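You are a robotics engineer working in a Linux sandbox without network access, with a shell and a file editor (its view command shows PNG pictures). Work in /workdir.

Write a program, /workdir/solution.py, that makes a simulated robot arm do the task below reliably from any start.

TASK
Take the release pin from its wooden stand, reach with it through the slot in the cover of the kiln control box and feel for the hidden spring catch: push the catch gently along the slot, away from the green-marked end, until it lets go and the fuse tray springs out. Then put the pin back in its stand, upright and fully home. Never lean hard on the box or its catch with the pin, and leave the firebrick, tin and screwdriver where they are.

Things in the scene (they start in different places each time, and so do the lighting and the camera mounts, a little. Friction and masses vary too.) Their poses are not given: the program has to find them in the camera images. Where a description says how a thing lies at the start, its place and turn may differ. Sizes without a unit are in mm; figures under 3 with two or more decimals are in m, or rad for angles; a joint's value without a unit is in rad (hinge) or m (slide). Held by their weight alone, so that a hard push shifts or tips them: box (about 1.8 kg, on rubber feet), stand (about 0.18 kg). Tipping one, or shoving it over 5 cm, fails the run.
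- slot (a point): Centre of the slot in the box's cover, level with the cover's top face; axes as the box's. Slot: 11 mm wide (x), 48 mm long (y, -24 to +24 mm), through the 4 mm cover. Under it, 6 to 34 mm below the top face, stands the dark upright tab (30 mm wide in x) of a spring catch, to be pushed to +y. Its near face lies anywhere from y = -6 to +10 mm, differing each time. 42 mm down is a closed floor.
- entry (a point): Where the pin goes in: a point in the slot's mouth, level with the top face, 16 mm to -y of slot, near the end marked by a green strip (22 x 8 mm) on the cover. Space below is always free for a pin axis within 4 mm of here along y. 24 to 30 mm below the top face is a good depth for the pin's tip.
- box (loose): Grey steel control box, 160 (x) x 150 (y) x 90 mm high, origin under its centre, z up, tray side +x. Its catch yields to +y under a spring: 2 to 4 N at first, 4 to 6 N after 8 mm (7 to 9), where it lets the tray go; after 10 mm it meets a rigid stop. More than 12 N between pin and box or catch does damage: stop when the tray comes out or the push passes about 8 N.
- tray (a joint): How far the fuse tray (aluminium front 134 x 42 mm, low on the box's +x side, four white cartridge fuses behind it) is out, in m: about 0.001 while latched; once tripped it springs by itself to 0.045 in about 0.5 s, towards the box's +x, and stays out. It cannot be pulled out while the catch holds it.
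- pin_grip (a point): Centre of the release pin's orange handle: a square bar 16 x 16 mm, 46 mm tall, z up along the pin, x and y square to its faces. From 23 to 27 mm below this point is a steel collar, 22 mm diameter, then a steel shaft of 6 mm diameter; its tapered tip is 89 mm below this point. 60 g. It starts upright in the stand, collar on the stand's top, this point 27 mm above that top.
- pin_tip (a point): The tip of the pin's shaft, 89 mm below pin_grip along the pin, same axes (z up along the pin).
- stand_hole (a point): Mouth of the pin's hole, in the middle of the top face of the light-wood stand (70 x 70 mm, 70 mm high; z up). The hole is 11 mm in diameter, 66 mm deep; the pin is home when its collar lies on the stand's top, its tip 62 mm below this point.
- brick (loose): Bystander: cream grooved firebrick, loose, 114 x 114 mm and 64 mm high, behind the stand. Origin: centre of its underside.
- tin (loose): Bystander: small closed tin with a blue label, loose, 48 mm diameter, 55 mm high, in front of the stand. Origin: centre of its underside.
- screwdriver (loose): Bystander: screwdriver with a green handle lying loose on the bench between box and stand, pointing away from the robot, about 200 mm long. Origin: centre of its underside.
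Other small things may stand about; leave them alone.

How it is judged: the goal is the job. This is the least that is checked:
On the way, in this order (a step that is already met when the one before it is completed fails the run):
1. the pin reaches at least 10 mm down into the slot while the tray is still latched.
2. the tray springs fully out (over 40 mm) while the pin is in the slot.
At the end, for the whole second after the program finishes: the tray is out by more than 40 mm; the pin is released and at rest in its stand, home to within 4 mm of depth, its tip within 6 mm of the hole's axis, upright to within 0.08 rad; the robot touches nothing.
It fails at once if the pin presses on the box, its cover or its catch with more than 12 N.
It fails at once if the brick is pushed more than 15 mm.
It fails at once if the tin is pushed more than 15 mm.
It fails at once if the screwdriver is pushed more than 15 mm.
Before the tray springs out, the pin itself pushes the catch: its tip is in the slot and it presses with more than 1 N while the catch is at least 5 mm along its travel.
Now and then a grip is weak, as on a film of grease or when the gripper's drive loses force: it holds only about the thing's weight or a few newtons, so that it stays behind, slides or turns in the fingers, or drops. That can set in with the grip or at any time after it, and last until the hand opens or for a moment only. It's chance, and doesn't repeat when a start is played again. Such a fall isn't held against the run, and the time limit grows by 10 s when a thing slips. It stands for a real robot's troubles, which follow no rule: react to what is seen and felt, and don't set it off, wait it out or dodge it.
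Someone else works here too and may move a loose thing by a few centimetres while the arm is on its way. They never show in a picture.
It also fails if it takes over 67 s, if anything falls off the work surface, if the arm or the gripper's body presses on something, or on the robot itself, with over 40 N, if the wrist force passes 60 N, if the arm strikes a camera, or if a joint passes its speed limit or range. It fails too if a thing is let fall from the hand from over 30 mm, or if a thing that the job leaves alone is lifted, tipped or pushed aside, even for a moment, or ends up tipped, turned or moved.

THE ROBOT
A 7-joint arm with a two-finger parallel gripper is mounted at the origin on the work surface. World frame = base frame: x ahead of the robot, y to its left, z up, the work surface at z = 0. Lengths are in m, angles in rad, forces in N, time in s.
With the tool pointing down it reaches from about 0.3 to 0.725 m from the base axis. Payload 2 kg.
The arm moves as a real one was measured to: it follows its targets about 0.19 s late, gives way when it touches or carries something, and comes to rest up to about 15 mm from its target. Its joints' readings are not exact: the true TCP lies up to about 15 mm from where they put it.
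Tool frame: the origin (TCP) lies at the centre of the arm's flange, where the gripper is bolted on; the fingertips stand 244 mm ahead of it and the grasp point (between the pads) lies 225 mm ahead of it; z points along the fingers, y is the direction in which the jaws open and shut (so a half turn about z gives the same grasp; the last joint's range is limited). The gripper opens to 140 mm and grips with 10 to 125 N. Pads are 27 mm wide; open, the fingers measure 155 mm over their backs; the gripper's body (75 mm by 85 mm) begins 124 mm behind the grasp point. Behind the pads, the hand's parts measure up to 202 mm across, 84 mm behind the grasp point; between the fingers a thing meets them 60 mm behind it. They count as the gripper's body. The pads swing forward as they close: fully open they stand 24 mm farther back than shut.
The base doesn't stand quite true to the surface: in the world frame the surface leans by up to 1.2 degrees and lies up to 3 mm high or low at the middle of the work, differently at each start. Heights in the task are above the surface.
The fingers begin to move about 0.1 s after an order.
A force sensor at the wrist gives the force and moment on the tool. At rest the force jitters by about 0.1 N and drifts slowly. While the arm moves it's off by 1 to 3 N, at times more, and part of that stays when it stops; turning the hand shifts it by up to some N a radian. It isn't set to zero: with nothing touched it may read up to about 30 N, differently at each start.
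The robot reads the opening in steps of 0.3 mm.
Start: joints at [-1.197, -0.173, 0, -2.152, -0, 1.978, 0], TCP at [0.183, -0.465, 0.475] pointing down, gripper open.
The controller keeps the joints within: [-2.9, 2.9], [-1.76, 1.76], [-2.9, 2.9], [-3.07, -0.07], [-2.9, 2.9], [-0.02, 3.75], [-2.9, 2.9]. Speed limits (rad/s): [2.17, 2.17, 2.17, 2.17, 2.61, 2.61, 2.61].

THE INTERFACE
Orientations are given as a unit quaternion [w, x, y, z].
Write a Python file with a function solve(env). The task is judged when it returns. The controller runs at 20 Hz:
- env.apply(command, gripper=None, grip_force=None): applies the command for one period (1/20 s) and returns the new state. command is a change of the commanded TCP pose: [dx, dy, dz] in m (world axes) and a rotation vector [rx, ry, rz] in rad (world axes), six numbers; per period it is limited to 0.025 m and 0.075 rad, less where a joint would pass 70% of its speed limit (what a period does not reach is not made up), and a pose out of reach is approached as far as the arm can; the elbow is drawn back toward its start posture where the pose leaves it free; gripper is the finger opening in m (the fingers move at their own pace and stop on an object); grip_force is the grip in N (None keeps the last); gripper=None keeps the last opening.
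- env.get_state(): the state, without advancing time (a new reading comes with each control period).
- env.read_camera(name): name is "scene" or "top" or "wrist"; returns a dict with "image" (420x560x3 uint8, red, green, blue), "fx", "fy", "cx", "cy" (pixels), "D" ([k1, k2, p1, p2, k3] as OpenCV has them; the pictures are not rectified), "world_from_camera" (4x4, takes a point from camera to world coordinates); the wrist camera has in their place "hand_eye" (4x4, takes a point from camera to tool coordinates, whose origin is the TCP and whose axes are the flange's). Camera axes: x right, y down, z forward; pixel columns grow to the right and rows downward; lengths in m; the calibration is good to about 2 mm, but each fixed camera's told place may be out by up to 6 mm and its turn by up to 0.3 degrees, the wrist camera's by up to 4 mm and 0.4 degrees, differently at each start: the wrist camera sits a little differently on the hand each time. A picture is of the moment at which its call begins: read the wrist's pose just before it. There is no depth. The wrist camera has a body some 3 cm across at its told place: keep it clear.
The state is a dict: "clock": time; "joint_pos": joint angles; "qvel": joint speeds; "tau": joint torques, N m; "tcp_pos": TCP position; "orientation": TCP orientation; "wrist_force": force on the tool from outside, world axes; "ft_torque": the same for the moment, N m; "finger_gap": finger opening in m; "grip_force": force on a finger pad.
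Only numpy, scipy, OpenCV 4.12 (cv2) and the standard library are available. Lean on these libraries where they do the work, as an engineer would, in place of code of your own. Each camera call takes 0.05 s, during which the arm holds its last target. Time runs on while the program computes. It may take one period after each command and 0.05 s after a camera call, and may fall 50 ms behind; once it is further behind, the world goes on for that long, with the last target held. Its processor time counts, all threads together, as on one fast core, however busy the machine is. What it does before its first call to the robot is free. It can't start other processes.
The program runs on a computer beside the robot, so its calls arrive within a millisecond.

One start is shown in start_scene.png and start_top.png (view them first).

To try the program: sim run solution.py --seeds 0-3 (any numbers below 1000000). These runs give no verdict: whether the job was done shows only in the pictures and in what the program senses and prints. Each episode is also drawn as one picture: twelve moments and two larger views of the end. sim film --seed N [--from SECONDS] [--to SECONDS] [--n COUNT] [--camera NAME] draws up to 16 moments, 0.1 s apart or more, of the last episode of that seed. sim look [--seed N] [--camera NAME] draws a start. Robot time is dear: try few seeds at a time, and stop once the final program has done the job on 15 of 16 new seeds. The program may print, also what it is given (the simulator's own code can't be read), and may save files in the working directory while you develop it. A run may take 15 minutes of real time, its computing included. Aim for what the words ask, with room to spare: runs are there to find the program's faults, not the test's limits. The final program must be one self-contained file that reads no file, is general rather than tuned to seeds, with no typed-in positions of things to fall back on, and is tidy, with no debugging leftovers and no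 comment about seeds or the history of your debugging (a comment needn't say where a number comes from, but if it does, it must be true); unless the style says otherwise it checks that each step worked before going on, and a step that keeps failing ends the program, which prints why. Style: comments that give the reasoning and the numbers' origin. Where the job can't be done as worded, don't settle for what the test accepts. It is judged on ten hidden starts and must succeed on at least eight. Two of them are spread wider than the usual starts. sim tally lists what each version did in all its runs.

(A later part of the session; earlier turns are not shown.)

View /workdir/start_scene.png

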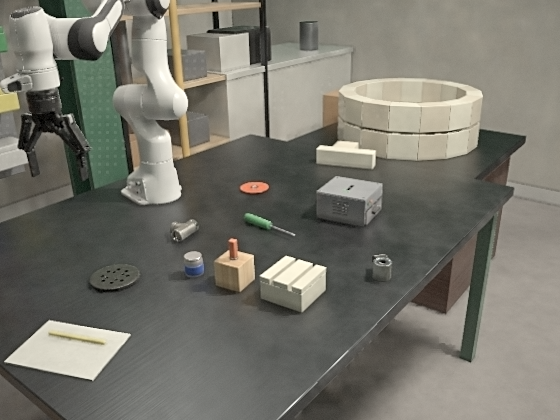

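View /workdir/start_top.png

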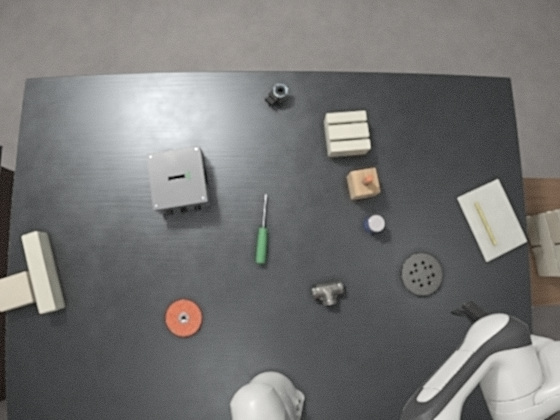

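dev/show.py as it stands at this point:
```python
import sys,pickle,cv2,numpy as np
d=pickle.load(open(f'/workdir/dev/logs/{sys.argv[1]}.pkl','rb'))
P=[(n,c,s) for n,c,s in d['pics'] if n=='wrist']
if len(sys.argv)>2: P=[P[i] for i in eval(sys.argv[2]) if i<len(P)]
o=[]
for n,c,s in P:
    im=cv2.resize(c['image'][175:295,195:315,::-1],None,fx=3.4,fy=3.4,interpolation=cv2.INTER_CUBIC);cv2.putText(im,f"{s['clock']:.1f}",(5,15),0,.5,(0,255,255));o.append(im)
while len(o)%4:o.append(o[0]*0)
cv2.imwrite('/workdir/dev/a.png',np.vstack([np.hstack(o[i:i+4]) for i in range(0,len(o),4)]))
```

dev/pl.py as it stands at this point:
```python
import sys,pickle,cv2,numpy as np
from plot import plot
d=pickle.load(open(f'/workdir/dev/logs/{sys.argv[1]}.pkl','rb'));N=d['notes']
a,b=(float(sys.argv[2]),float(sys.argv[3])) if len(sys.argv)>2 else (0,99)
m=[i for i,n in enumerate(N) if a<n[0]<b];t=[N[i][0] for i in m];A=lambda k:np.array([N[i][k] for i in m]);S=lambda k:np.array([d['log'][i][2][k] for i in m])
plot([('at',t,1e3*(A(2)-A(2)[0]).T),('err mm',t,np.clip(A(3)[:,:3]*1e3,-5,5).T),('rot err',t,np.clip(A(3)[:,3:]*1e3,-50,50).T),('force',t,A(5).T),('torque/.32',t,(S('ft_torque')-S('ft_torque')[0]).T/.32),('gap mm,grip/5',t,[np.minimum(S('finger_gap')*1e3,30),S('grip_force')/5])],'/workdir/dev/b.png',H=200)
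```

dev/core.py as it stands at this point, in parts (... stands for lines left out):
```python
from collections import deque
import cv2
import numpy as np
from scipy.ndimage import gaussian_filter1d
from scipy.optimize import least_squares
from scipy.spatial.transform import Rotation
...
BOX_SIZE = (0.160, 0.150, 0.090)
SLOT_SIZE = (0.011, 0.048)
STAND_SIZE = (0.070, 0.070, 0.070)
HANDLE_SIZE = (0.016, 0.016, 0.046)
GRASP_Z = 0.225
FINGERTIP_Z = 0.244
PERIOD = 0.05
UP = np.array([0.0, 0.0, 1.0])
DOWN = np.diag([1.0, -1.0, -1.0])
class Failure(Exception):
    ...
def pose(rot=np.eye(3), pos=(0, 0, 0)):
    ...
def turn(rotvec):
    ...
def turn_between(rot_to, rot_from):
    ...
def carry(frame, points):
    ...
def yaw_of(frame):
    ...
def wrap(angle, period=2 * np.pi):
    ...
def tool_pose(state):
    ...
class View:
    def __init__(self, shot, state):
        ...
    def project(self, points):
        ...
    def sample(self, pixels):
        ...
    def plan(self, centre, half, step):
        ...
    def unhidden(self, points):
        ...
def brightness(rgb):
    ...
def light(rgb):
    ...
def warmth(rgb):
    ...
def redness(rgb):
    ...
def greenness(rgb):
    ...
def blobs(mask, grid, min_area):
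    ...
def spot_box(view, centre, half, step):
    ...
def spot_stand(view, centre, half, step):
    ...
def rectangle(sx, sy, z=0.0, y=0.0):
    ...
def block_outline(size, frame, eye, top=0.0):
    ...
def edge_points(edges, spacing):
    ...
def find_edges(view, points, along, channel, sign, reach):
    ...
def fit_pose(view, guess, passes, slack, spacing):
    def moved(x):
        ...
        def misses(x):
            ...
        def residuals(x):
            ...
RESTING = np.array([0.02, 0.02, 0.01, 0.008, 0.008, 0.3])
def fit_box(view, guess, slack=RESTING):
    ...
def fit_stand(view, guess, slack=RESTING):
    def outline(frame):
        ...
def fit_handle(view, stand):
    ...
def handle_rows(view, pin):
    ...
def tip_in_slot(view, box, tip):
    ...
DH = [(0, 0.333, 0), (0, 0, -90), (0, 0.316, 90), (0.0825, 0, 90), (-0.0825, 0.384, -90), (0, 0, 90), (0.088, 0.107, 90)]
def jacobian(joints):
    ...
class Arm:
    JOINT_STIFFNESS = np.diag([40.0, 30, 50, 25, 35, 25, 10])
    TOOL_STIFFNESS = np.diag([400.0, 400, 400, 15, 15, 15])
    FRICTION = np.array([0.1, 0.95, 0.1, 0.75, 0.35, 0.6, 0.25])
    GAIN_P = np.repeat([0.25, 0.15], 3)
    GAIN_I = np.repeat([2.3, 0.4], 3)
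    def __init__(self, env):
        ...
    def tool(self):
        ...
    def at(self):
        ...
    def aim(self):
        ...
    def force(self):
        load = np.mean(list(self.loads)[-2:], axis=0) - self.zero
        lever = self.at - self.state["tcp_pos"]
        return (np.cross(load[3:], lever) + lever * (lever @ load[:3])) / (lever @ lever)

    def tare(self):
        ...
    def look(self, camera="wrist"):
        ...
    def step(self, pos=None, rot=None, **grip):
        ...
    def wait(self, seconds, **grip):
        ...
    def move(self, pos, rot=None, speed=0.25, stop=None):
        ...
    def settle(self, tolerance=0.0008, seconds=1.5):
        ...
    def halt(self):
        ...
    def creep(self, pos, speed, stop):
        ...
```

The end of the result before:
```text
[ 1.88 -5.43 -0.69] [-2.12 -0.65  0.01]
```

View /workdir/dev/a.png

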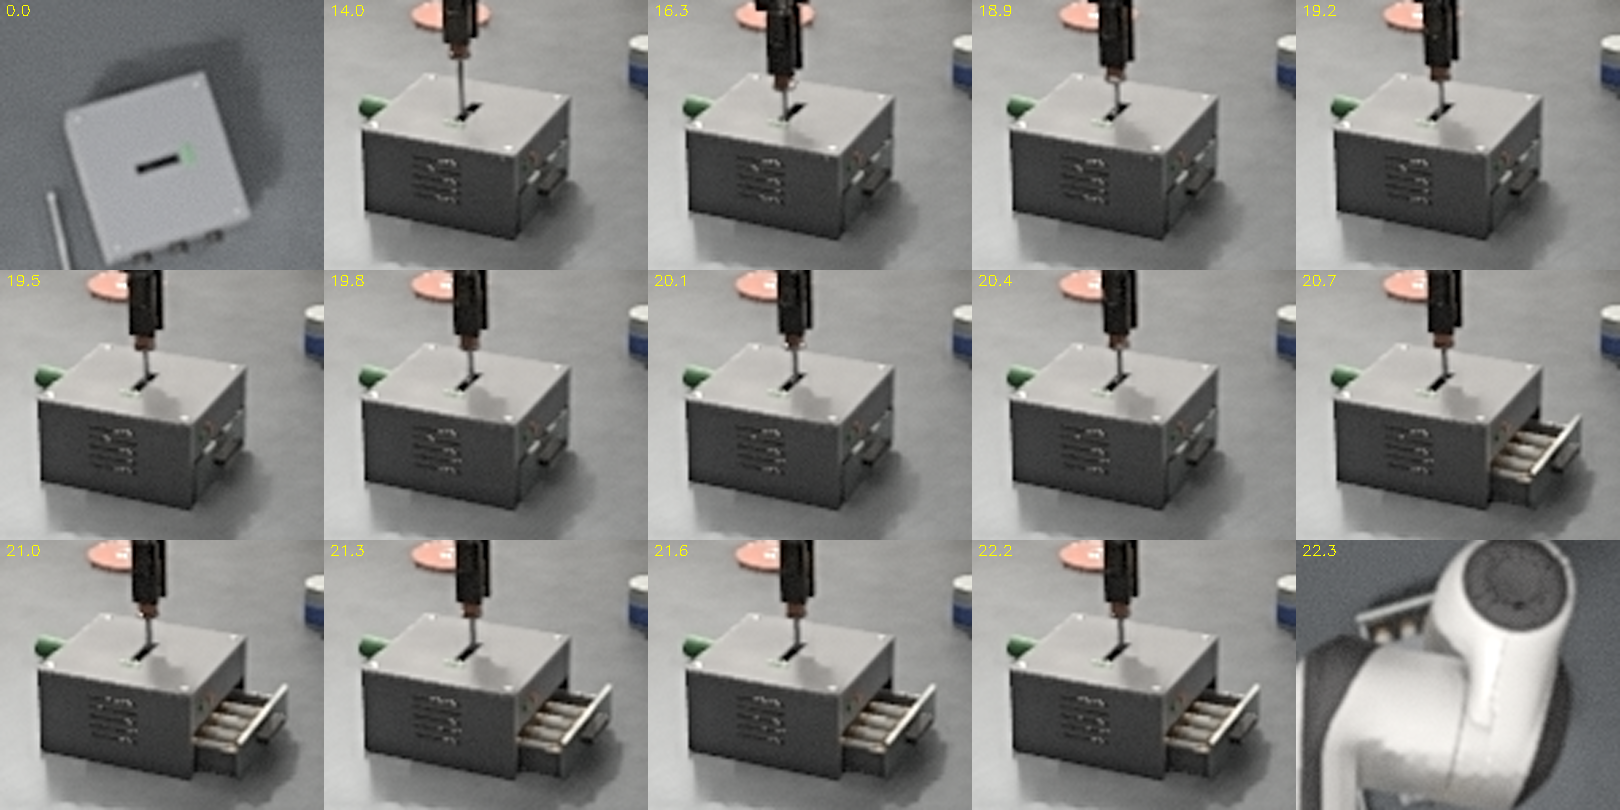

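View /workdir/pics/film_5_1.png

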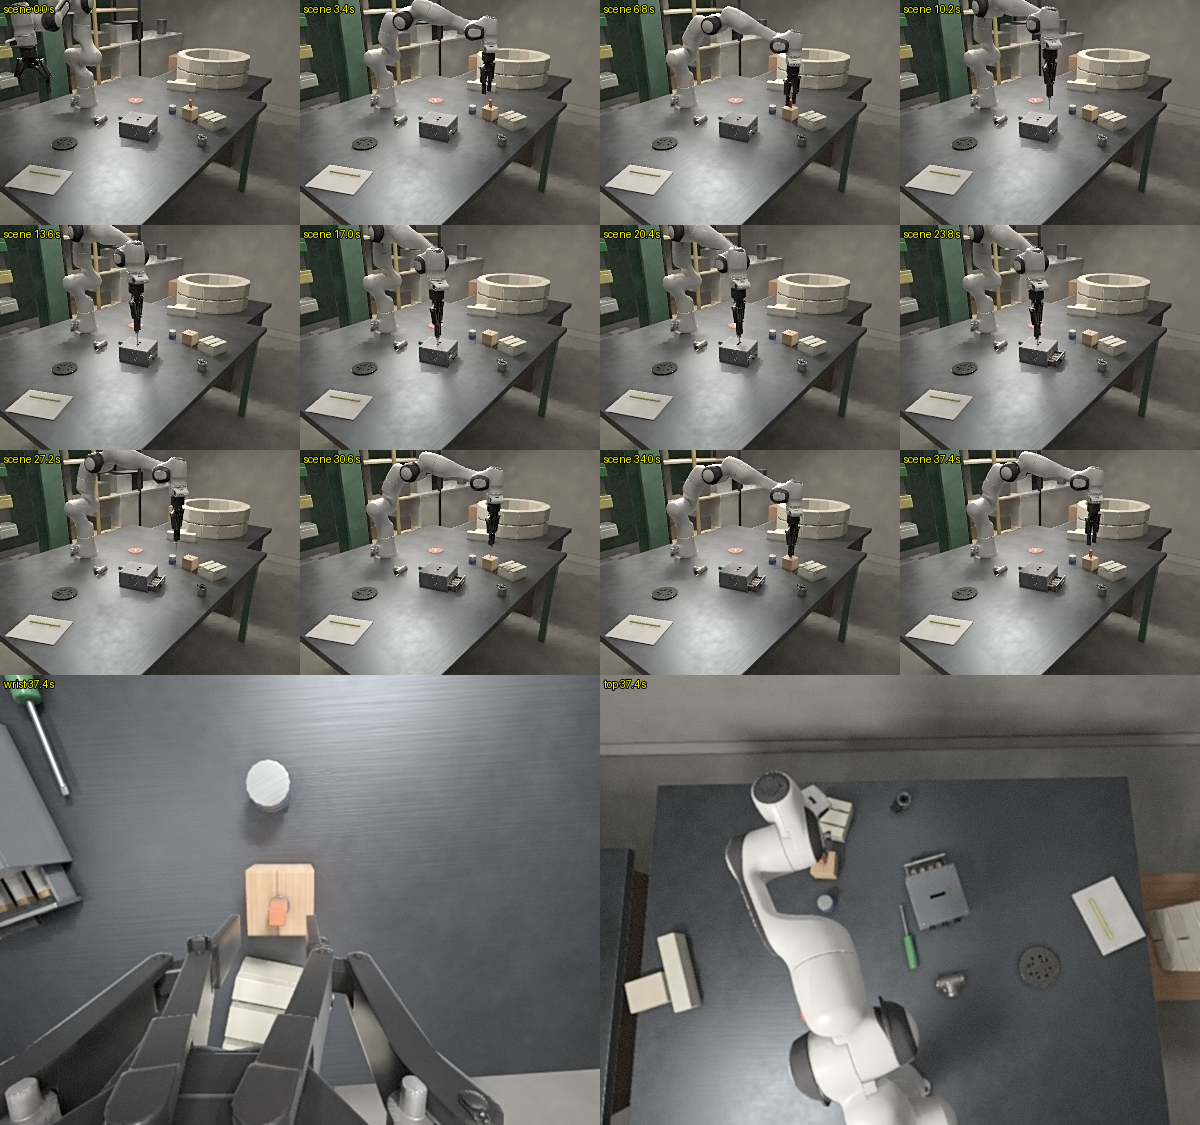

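```bash
cd /workdir; sed -i 's/lever = self.at - self.state\["tcp_pos"\]/lever = self.tool[:3, :3] @ (self.point + 0.107 * UP)/' dev/core.py; sed -i 's/F>7.3/F>6.8/' dev/job1.py; cat dev/core.py dev/rec.py dev/job1.py > dev/p3.py; sim run dev/p3.py --seeds 2-7 | sed 's/0\.0129[0-9]*/12.9/;s/0\.0126[0-9]*/12.6/'
```

```text
seed 2: ran (27.1 s)
  peaks (forces smoothed over 0.04 s; joint_speed as a share of its limit): {'wrist_N': 3.62, 'joint_speed': 0.26}; upsets: ['box was moved 19 mm at 10.0 s']
  printed:
    0.0 [0.5821 0.2702 0.09  ] [ 0.4703 -0.2421  0.07  ]
    2.1 fit_stand [ 472.  -258.1   69.5] -18.4 1.0
    2.1 handle -21.0 0.13524216 [-0.0005  0.0015  0.027 ]
    3.1 fit_stand [ 472.  -257.7   69.6] -18.4 0.94
    3.1 handle -18.0 0.141952 [-0.0015  0.0005  0.027 ]
    4.2 fit_stand [ 471.8 -256.5   69.6] -18.3 0.95
    5.5 fit_stand [ 471.7 -256.4   69.7] -18.2 0.96
    5.5 tip [ 0.0001 -0.0004  0.3204]
    5.5    rows [223.5 260.8] 0.013271999999999999 79.0
    [223.3322 264.2471]
    6.1    rows [224.  260.6] 0.013271999999999999 79.0
    7.1    rows [224.6 260.6] 0.013271999999999999 78.9
    9.6 fit_box [589.5 263.5  95.2] -14.6 1.0
    9.6    rows [238.9 260.1] 0.013271999999999999 78.9
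    10.9 fit_box [594.3 257.6  95.2] -14.4 0.65
    10.9    rows [238.9 260. ] 0.013271999999999999 78.9
    10.9 tip px None [255.8609 214.2524]
    12.7 True
    13.4 in False [-0.6691 -0.2666  3.5528]
    14.6 fit_box [594.3 257.2  95.5] -14.4 0.6
    14.6    rows [238.9 260.1] 0.013271999999999999 79.0
    14.6 tip px None [255.8609 214.2524]
    17.6 fit_stand [ 472.  -259.4   72.7] -18.3 0.95
    17.6    rows [225.2 260.5] 0.013271999999999999 78.9
    18.8 fit_stand [ 472.4 -258.5   72.6] -17.9 0.93
    18.8    rows [222.  261.3] 0.013271999999999999 78.8
    20.6 False
    22.7 in True [-0.0163 -0.0118  0.8064]
    23.9 seat [ 0.0002 -0.0001 -0.0649] [-0.3273  0.1885  2.4746]
    24.1    rows [222.5 260.8] 0.013271999999999999 79.1
    25.8 fit_stand [ 472.  -258.    72.5] -18.1 0.95
    25.8 handle -18.0 0.1350218 [0.0005 0.     0.027 ]
    log 2
seed 3: ran (34.56 s, 0.06 s of it while the program computed)
  peaks (forces smoothed over 0.04 s; joint_speed as a share of its limit): {'wrist_N': 7.63, 'joint_speed': 0.42}; upsets: ['box was moved 25 mm at 1.6 s']
  printed:
    0.0 [ 0.5474 -0.094   0.09  ] [0.5556 0.1436 0.07  ]
    3.5 fit_stand [569.2 145.6  74.7] -14.1 1.0
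    3.5 handle -9.0 0.18211326 [-0.003   0.0005  0.027 ]
    4.4 fit_stand [569.8 145.9  74.6] -14.6 0.8
    4.4 handle -14.999999999999998 0.18896759 [-0.003   0.0015  0.027 ]
    5.5 fit_stand [568.7 147.3  74.6] -14.0 0.79
    6.8 fit_stand [568.2 147.1  74.5] -14.1 0.77
    6.8 tip [-0.0001  0.0002  0.3202]
    6.8    rows [219.3 257.1] 0.013271999999999999 78.9
    [223.1546 264.0723]
    7.3    rows [219.4 257.2] 0.013271999999999999 78.8
    8.3    rows [227.4 257.4] 0.013271999999999999 78.8
    9.8 fit_box [540.8 -79.9  92.3] 2.5 1.0
    9.8    rows [223.1 257.7] 0.013271999999999999 78.9
    11.1 fit_box [540.5 -78.6  91.9] 2.7 0.99
    11.1    rows [233.9 257.2] 0.013271999999999999 78.8
    11.1 tip px [255.8938 213.0583] [255.3453 214.1071]
    12.5 True
    14.4 in True [ 0.005  -0.0109 -0.1249]
    14.7    rows [223.1 257.2] 0.013271999999999999 78.8
    16.9 touch 0.0015664587437655836
    20.3 end 6.90483745891764 0.01350533145084884
    21.0    rows [223.1 257.3] 0.013271999999999999 78.7
    22.2    rows [234.9 257.2] 0.013271999999999999 78.9
    23.8 fit_box [540.5 -78.5  92.1] 2.7 1.0
    23.8    rows [223.1 257.2] 0.013271999999999999 78.9
    23.8 tip px [255.7278 213.139 ] [255.881  214.1077]
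    25.7 fit_stand [570.2 143.8  95.1] -13.9 0.79
    25.7    rows [228.6 257.3] 0.013271999999999999 78.9
    26.9 fit_stand [570.  144.1  95.1] -12.5 0.38
    26.9    rows [229.2 260.5] 0.013271999999999999 79.0
    28.0 True
    30.1 in True [-0.2264  0.2199  0.7253]
    31.3 seat [-0.     -0.0001 -0.0661] [-0.3084  0.3062  0.5528]
    31.5    rows [219.3 257.1] 0.013271999999999999 78.9
    33.1 fit_stand [570.3 143.6  95.1] -13.7 0.47
    33.1 handle -14.999999999999998 0.16949448 [-0.003  0.003  0.027]
    log 4
seed 4: ran (34.46 s, 0.06 s of it while the program computed)
  peaks (forces smoothed over 0.04 s; joint_speed as a share of its limit): {'wrist_N': 7.51, 'joint_speed': 0.26}
  printed:
    0.0 [0.605 0.127 0.09 ] [ 0.4879 -0.1885  0.07  ]
    2.3 fit_stand [ 500.1 -201.    76.6] -13.4 1.0
    2.3 handle -18.0 0.1589644 [0.     0.0015 0.027 ]
    3.2 fit_stand [ 499.6 -200.3   76.5] -12.9 1.0
    3.2 handle -14.999999999999998 0.15358573 [-0.001   0.0015  0.027 ]
    4.3 fit_stand [ 499.3 -198.9   76.4] -13.0 1.0
    5.7 fit_stand [ 499.3 -198.8   76.4] -12.9 1.0
    5.7 tip [ 0.0001 -0.0003  0.3205]
    5.7    rows [224.  262.2] 0.013271999999999999 78.4
    [223.2801 264.1632]
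    6.2    rows [223.9 261.9] 0.013271999999999999 78.3
    7.2    rows [224.2 262.8] 0.013271999999999999 78.2
    8.9 fit_box [618.3 120.6  93.4] -14.6 1.0
    8.9    rows [223.1 261.3] 0.013271999999999999 78.2
    10.4 fit_box [617.5 121.3  92.8] -14.5 1.0
    10.4    rows [230.7 261.3] 0.013271999999999999 78.2
    10.4 tip px None [255.8316 214.2145]
    11.7 True
    13.7 in True [ 0.0057 -0.0095 -0.0605]
    13.9    rows [222.  261.3] 0.013271999999999999 78.2
    16.0 touch -0.0001414595236809979
    19.2 end 6.951493657690556 0.011570542948798002
    19.9    rows [224.1 261.3] 0.013271999999999999 78.7
    21.1    rows [222.2 261.3] 0.013271999999999999 78.4
    22.9 fit_box [617.5 121.1  93. ] -14.5 1.0
    22.9    rows [240.2 261.2] 0.013271999999999999 78.4
    22.9 tip px [255.6453 213.1044] [255.8316 214.2145]
    25.1 fit_stand [ 499.7 -202.6   77.3] -13.1 1.0
    25.1    rows [223.8 261.6] 0.013271999999999999 78.5
    26.4 fit_stand [ 499.5 -201.5   77.3] -13.4 1.0
    26.4    rows [223.9 263.1] 0.013271999999999999 78.5
    28.2 False
    30.3 in True [ 0.0164  0.035  -0.4795]
    31.2 seat [ 0.0001 -0.0001 -0.0629] [-0.5474  0.5066  4.0191]
    31.4    rows [224.1 262.8] 0.013271999999999999 78.7
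    33.0 fit_stand [ 499.5 -201.2   77.2] -13.3 1.0
    33.0 handle -12.0 0.14163391 [0.0005 0.     0.027 ]
    log 3
seed 5: ran (38.95 s)
  peaks (forces smoothed over 0.04 s; joint_speed as a share of its limit): {'wrist_N': 7.67, 'joint_speed': 0.32}
  printed:
    0.0 [ 0.5039 -0.2111  0.09  ] [0.4821 0.2517 0.07  ]
    3.6 fit_stand [489.7 258.2  75.9] -18.6 1.0
    3.6 handle -18.0 0.21542 [-0.001  0.     0.027]
    4.7 fit_stand [489.9 258.6  76. ] -18.9 1.0
    4.7 handle -18.0 0.21469049 [-0.002  0.     0.027]
    5.7 fit_stand [488.5 259.6  76.1] -18.3 1.0
    7.7 fit_stand [488.5 259.6  76.2] -18.3 1.0
    7.7 tip [ 0.     -0.0001  0.3201]
    7.7    rows [222.4 260.6] 0.013271999999999999 77.9
    [223.3661 264.3476]
    8.2    rows [221.8 260.6] 0.013271999999999999 77.9
    9.2    rows [226.  260.6] 0.013271999999999999 78.0
    11.6 fit_box [ 507.5 -223.1   88.2] -7.8 1.0
    11.6    rows [223.1 261.2] 0.013271999999999999 78.0
    13.0 fit_box [ 507.3 -222.2   87.8] -7.7 1.0
    13.0    rows [222.1 260.5] 0.013271999999999999 78.0
    13.0 tip px [257.1771 213.2171] [255.6094 214.2703]
    14.8 False
    16.6 in True [ 0.0153  0.0377 -0.3012]
    16.9    rows [223.1 260.6] 0.013271999999999999 78.0
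    19.6 touch 0.006431883415228129
    22.8 end 6.813085916168758 0.01808264300900031
    23.6    rows [222.1 260.6] 0.013271999999999999 78.4
    24.9    rows [221.9 260.6] 0.013271999999999999 78.4
    26.9 fit_box [ 507.5 -222.2   87.8] -7.8 1.0
    26.9    rows [222.1 260.5] 0.013271999999999999 78.4
    26.9 tip px [257.4899 213.2557] [257.141  214.2718]
    29.8 fit_stand [491.  257.4  78.1] -18.7 0.92
    29.8    rows [221.7 260.4] 0.013271999999999999 78.4
    31.4 fit_stand [490.4 258.1  78.1] -18.6 1.0
    31.4    rows [221.5 261.1] 0.013271999999999999 78.3
    32.5 True
    34.7 in True [-0.1481  0.1828 -0.0911]
    35.8 seat [-0.0001  0.0002 -0.0645] [-1.1189  0.1148  4.992 ]
    36.0    rows [222.1 260.6] 0.013271999999999999 78.7
    37.6 fit_stand [490.8 257.8  78.1] -18.8 1.0
    37.6 handle -14.999999999999998 0.21227086 [-0.001  -0.0005  0.027 ]
    log 5
seed 6: ran (34.4 s)
  peaks (forces smoothed over 0.04 s; joint_speed as a share of its limit): {'wrist_N': 7.66, 'joint_speed': 0.26}
  printed:
    0.0 [0.5436 0.279  0.09  ] [ 0.5824 -0.1606  0.07  ]
    2.7 fit_stand [ 591.9 -169.7   79.5] -7.2 1.0
    2.7 handle -24.000000000000004 0.14813551 [0.     0.0015 0.027 ]
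    3.6 fit_stand [ 591.7 -169.7   79.5] -7.1 1.0
    3.6 handle -24.000000000000004 0.13818255 [-0.0005  0.0015  0.027 ]
    4.7 fit_stand [ 591.7 -169.    79.5] -6.8 0.95
    6.1 fit_stand [ 591.6 -169.3   79.5] -6.8 1.0
    6.1 tip [0.0003 0.0003 0.3202]
    6.1    rows [222.6 260.3] 12.9 79.0
    [223.6472 264.6593]
    6.7    rows [222.5 260.3] 12.9 78.9
    7.7    rows [221.4 260.3] 12.9 78.8
    9.8 fit_box [558.9 276.2  99.6] -4.6 1.0
    9.8    rows [222.  261.3] 0.015484 9.6
    11.4 fit_box [558.2 276.7  99.4] -4.7 1.0
    11.4    rows [221.7 261.3] 0.015484 9.6
    11.4 tip px [257.0741 211.5143] [255.2445 214.495 ]
    12.8 True
    14.7 in True [-0.0471 -0.0024 -0.0416]
    14.9    rows [222.4 261.3] 0.015484 9.6
    17.1 touch 0.0008260633091006775
    21.6 end 7.010411684528865 0.017978191660341813
    22.4    rows [221.5 260.3] 12.9 77.9
    23.8    rows [220.8 260.2] 12.6 77.1
    25.9 fit_box [558.  277.   99.6] -4.5 1.0
    25.9    rows [220.5 260.2] 12.6 77.1
    25.9 tip px [253.0568 212.0756] [257.0312 214.4968]
    28.5 fit_stand [ 591.6 -171.9   80.5] -7.0 1.0
    28.5    rows [220.3 260. ] 12.6 77.1
    30.4 fit_stand [ 591.6 -171.    80.5] -7.5 1.0
    30.4    rows [220.8 261.8] 12.6 77.0
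    32.2 False
    33.1 in False [-0.8594  0.272   4.0645]
    log 6
seed 7: ran (37.8 s)
  peaks (forces smoothed over 0.04 s; joint_speed as a share of its limit): {'wrist_N': 7.45, 'joint_speed': 0.32}
  printed:
    0.0 [ 0.4114 -0.2439  0.09  ] [0.5732 0.2091 0.07  ]
    3.8 fit_stand [590.  208.4  81. ] 12.7 1.0
    3.8 handle 0.0 0.1117062 [-0.0025  0.      0.027 ]
    4.7 fit_stand [591.3 208.8  80.9] 12.8 0.76
    4.7 handle 3.0000000000000004 0.11045395 [-0.003  -0.0005  0.027 ]
    5.8 fit_stand [589.6 209.3  81. ] 12.6 0.9
    7.1 fit_stand [590.1 209.5  80.9] 13.1 0.76
    7.1 tip [ 0.0008 -0.0004  0.3204]
    7.1    rows [222.  257.1] 12.9 78.9
    [224.1812 265.2312]
    7.7    rows [222.1 257.2] 12.9 78.8
    8.7    rows [223.  260.5] 12.9 78.8
    11.0 fit_box [ 416.4 -254.7   91.5] -9.5 1.0
    11.0    rows [235.7 256.7] 12.9 78.9
    12.8 fit_box [ 416.  -253.6   91.1] -9.4 1.0
    12.8    rows [235.9 256.7] 12.9 78.8
    12.8 tip px [255.4072 212.1249] [255.8918 214.925 ]
    14.6 False
    16.5 in True [0.0017 0.0301 0.1956]
    16.8    rows [236.1 256.7] 12.9 78.8
    18.8 touch 0.00046348310872057485
    22.1 end 6.813035082401316 0.012136896869581665
    22.8    rows [223.6 256.7] 12.9 78.7
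    24.0    rows [236.  256.7] 12.9 79.0
    25.6 fit_box [ 415.8 -253.6   91.2] -9.4 1.0
    25.6    rows [236.  256.7] 12.9 78.9
    25.6 tip px [255.3117 212.0672] [255.4191 214.9245]
    28.6 fit_stand [591.8 207.6  82.5] 12.8 0.95
    28.6    rows [222.1 257.1] 12.9 78.9
    30.0 fit_stand [591.3 208.4  82.5] 13.0 0.82
    30.0    rows [221.9 260.2] 12.9 78.9
    31.2 True
    33.4 in True [ 0.0366  0.0339 -0.1701]
    34.6 seat [ 0.0004  0.0003 -0.0635] [-0.6182 -0.0688  3.1979]
    34.8    rows [221.9 257.3] 12.9 79.3
    36.5 fit_stand [590.8 208.1  82.4] 12.4 0.77
    36.5 handle 18.0 0.09582707 [-0.0015 -0.0005  0.027 ]
    log 7
seed 2 drawn, picture: /workdir/pics/film_11_2.png
seed 3 drawn, picture: /workdir/pics/film_11_3.png
seed 4 drawn, picture: /workdir/pics/film_11_4.png
seed 5 drawn, picture: /workdir/pics/film_11_5.png
seed 6 drawn, picture: /workdir/pics/film_11_6.png
seed 7 drawn, picture: /workdir/pics/film_11_7.png
6 run
```

```bash
cd /workdir/dev; python3 - <<'E'
import pickle,cv2,numpy as np
o=[]
for l,ts in ((4,(3.5,4.4,6.8,25.7)),(4,(26.9,11.1,22.2,9.8)),(7,(4.7,7.1,12.8,30)),(2,(9.6,10.9,17.6,18.8)),(3,(10.4,22.9,2.3,26.4))):
    P=[(c,s) for n,c,s in pickle.load(open(f'logs/{l}.pkl','rb'))['pics'] if n=='wrist']
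    r=[]
    for t in ts:
        c,s=min(P,key=lambda p:abs(p[1]['clock']-t));r.append(cv2.resize(c['image'][155:275,190:320,::-1],None,fx=3,fy=3,interpolation=cv2.INTER_CUBIC))
    o.append(np.hstack(r))
cv2.imwrite('c.png',np.vstack(o))
E
python3 show.py 6 'range(4,16)'; python3 pl.py 6
```

View /workdir/dev/c.png

View /workdir/dev/a.png

View /workdir/dev/b.png

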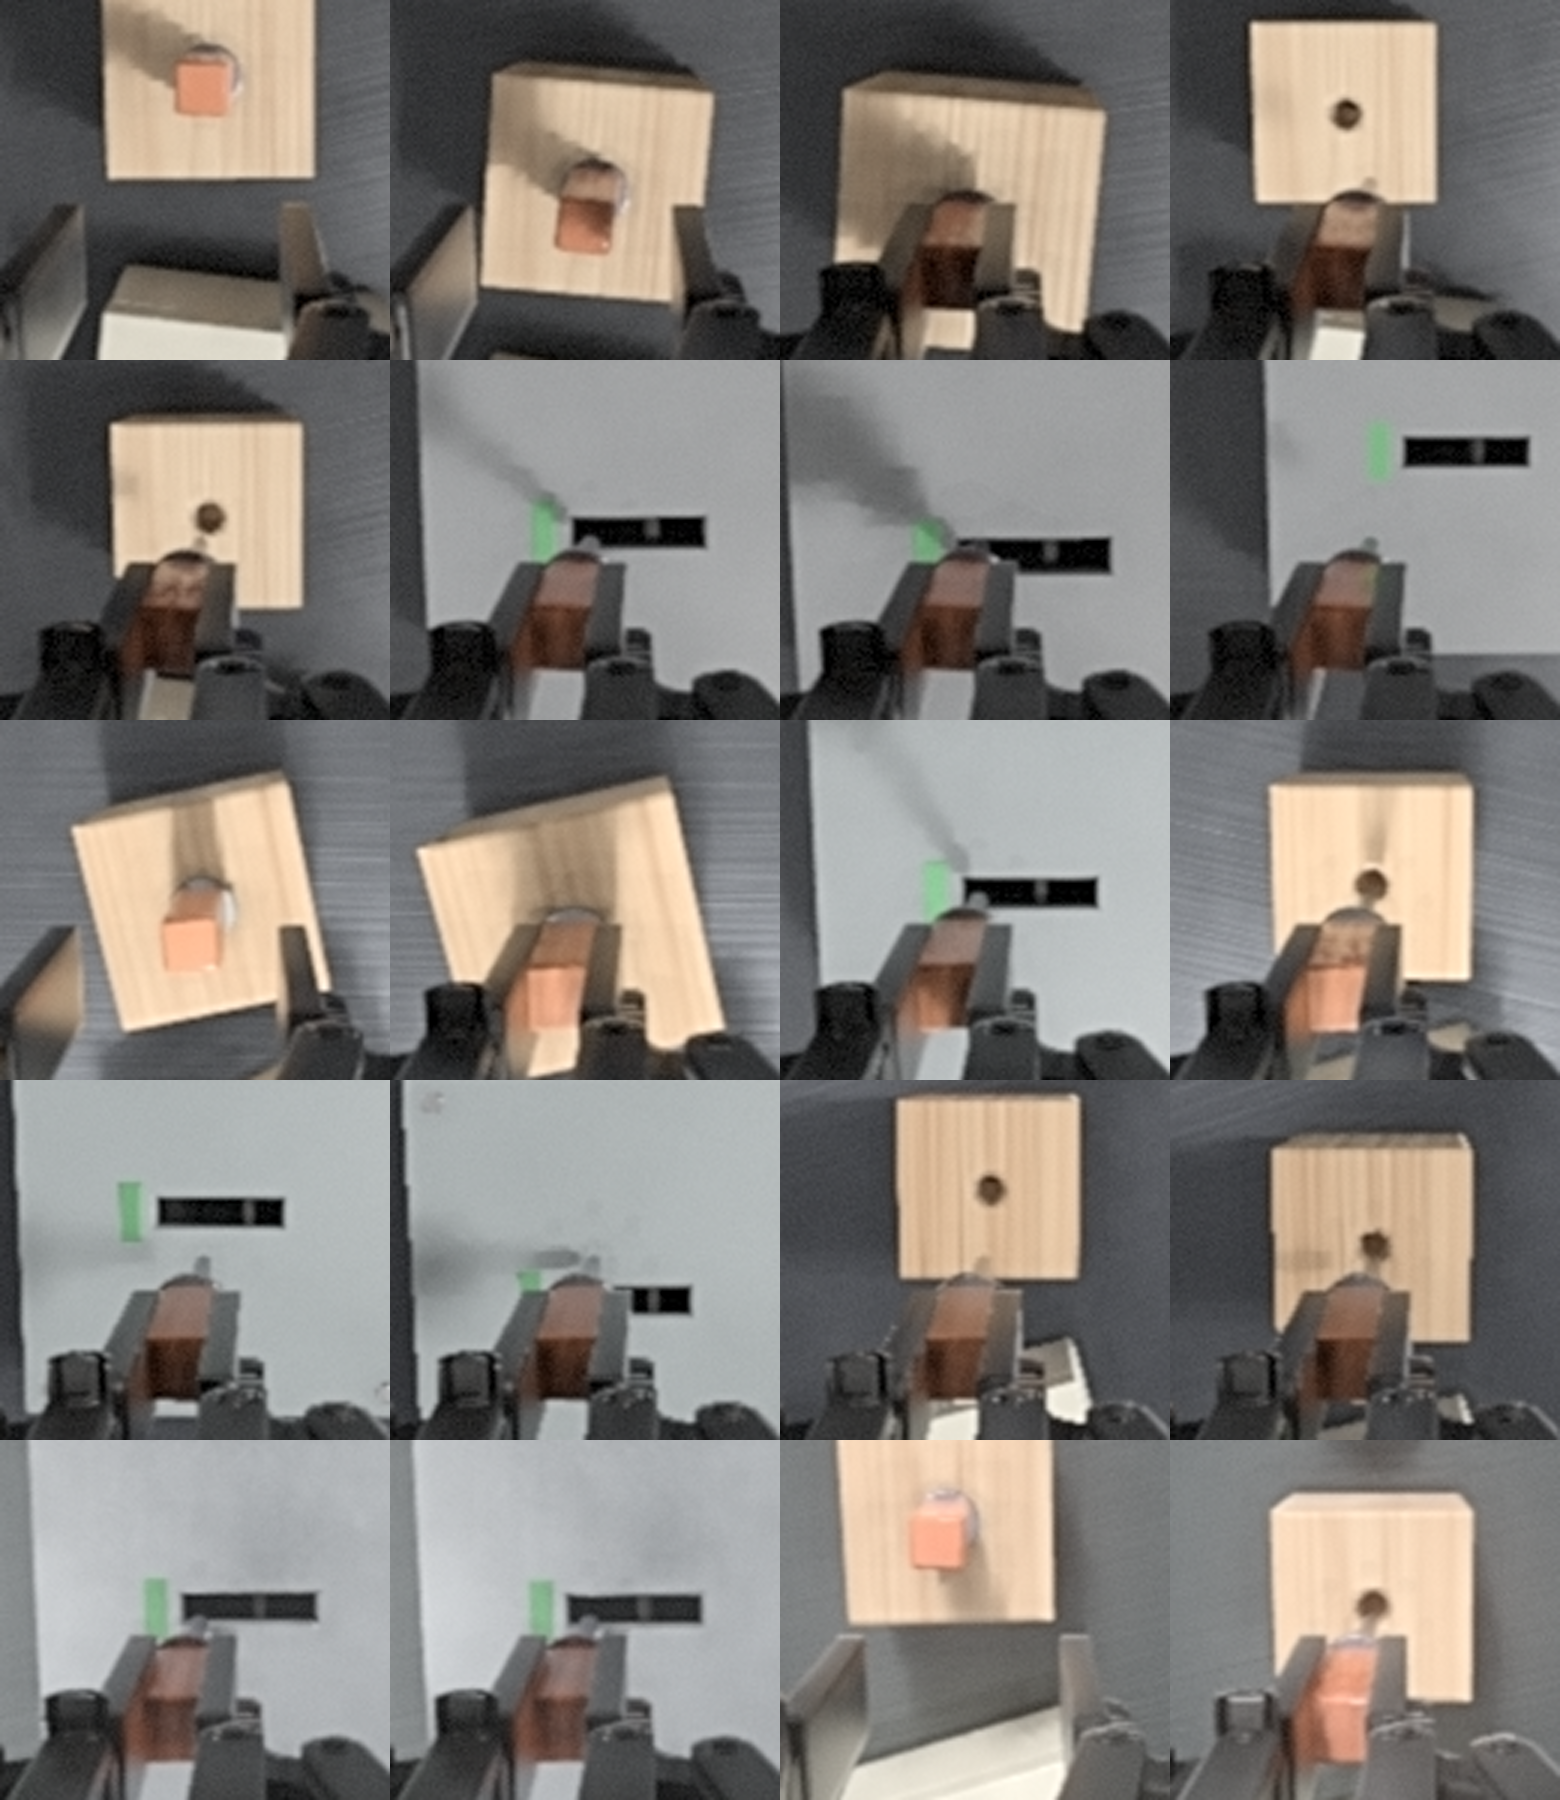

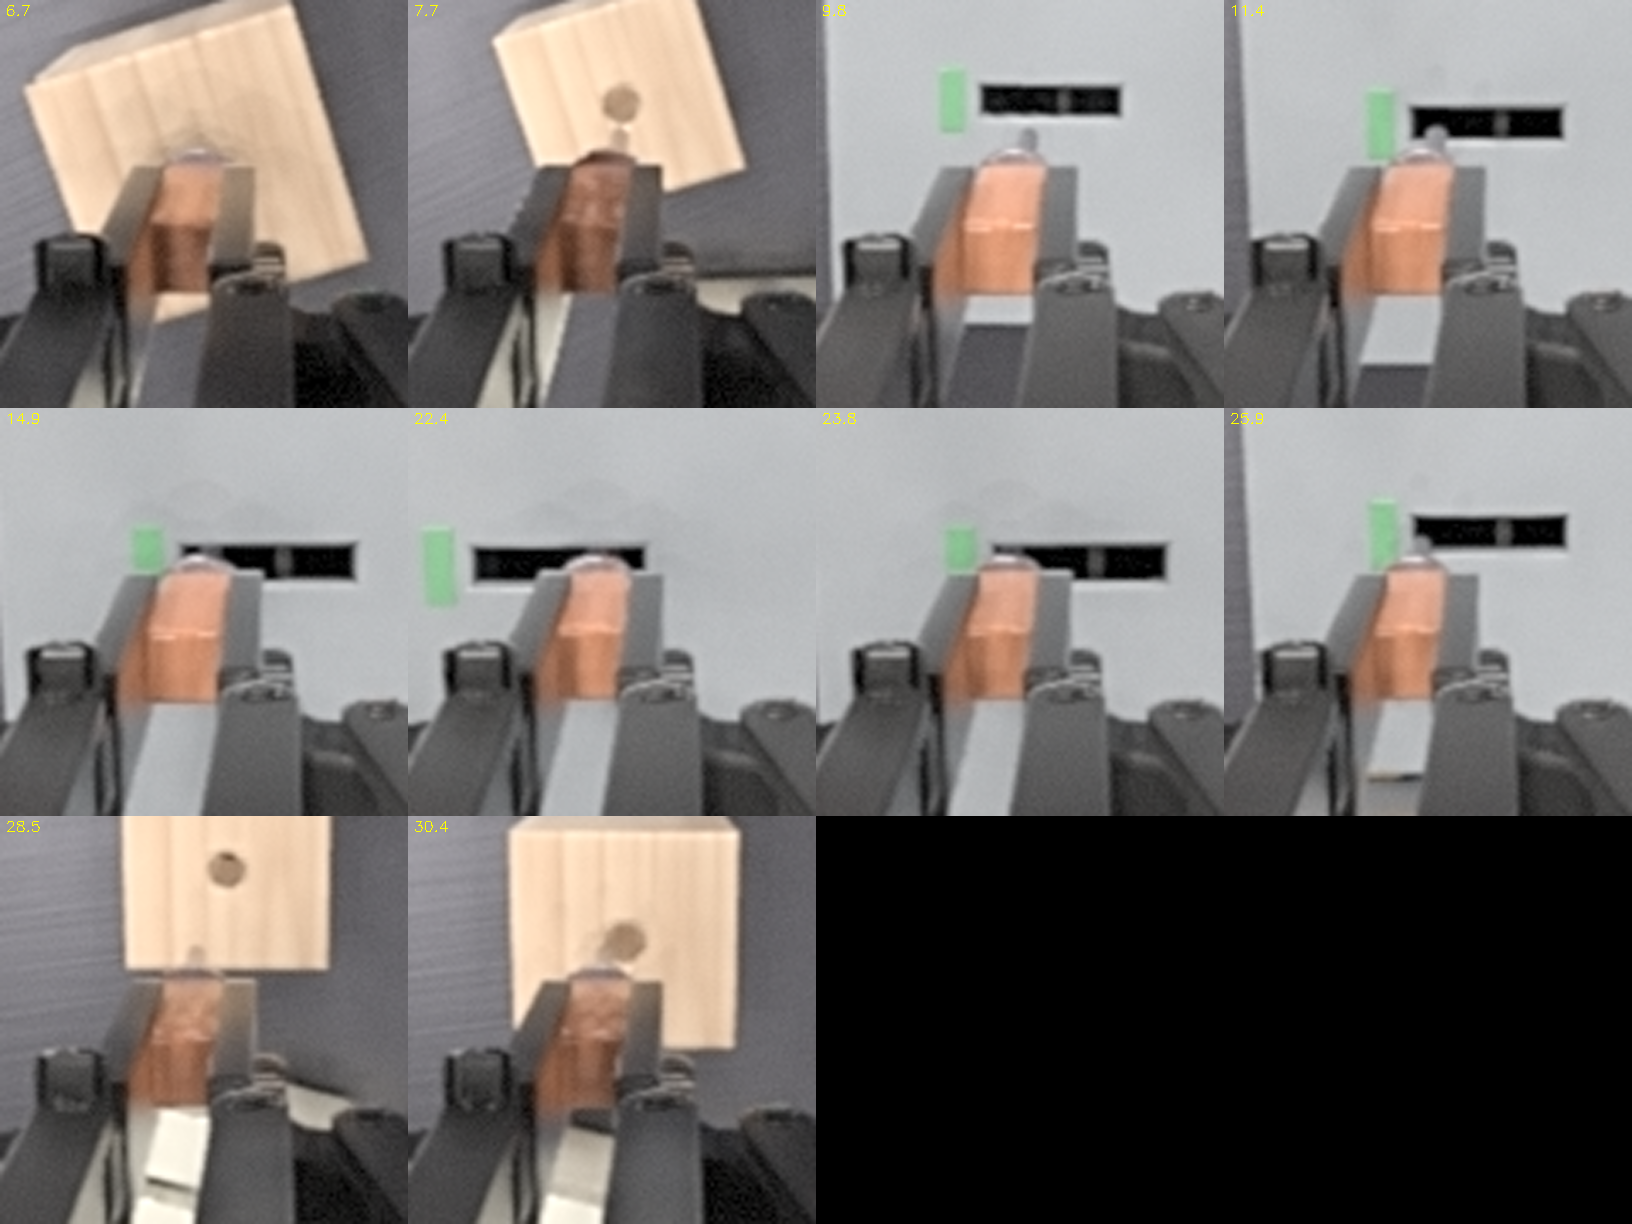

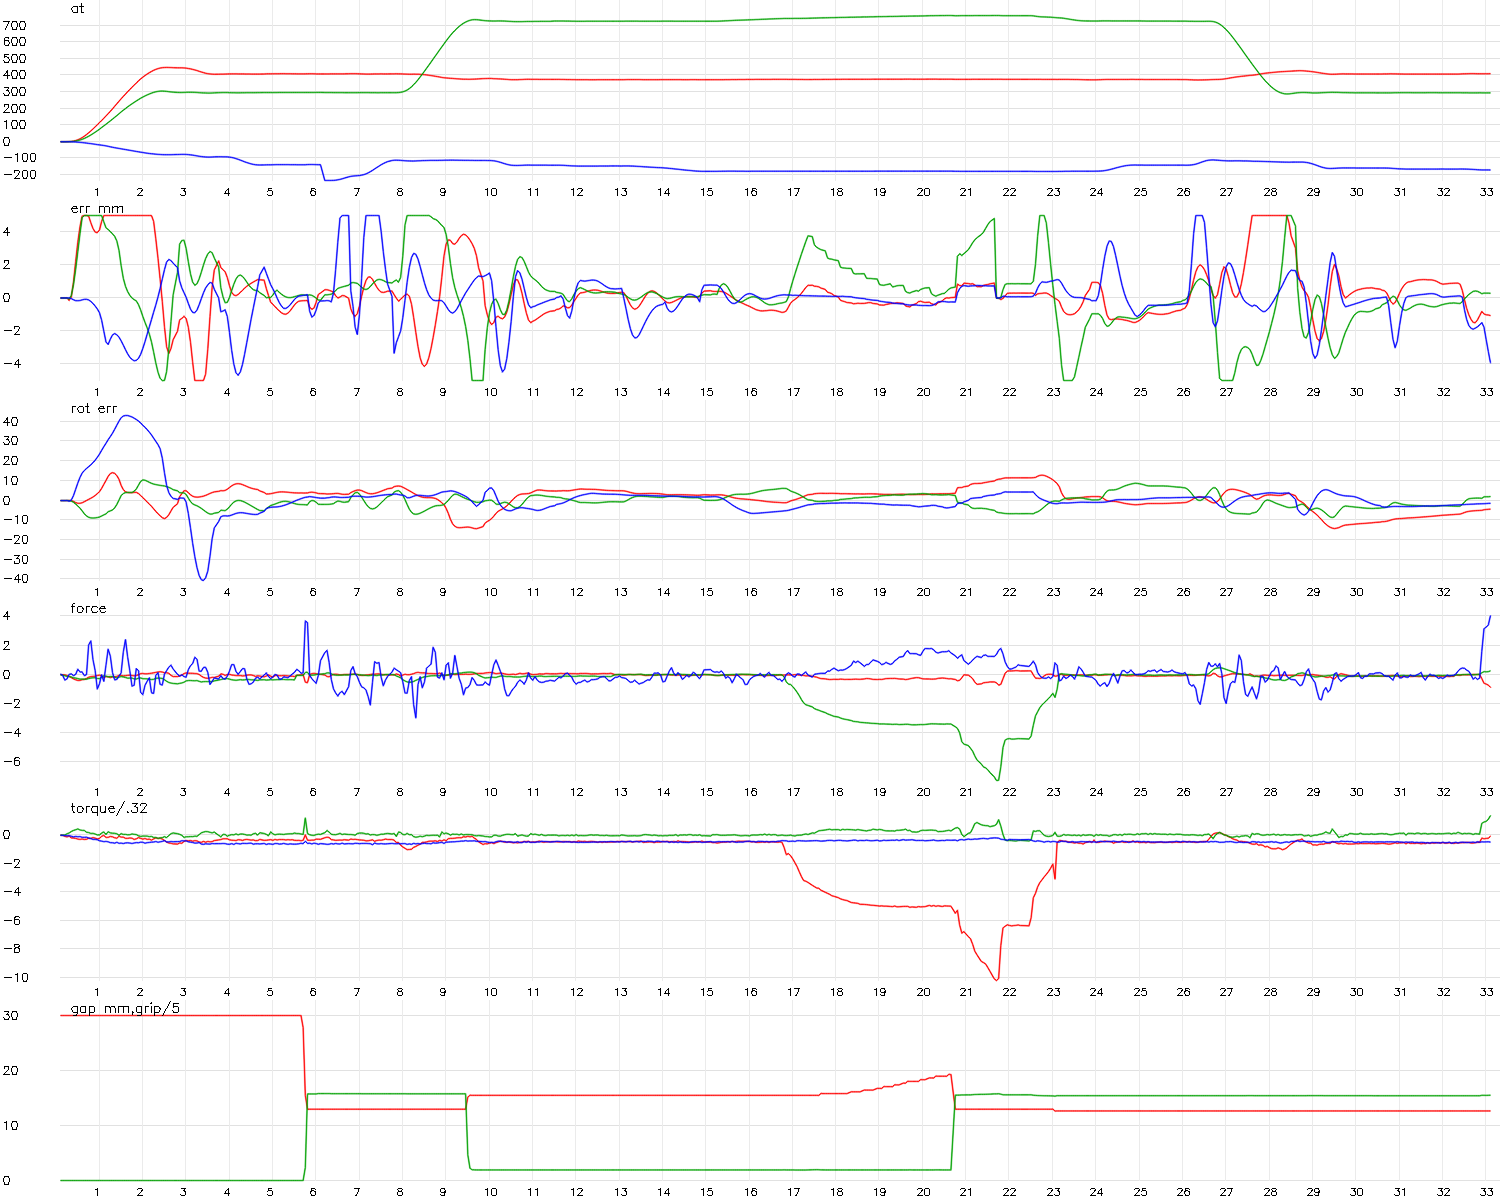

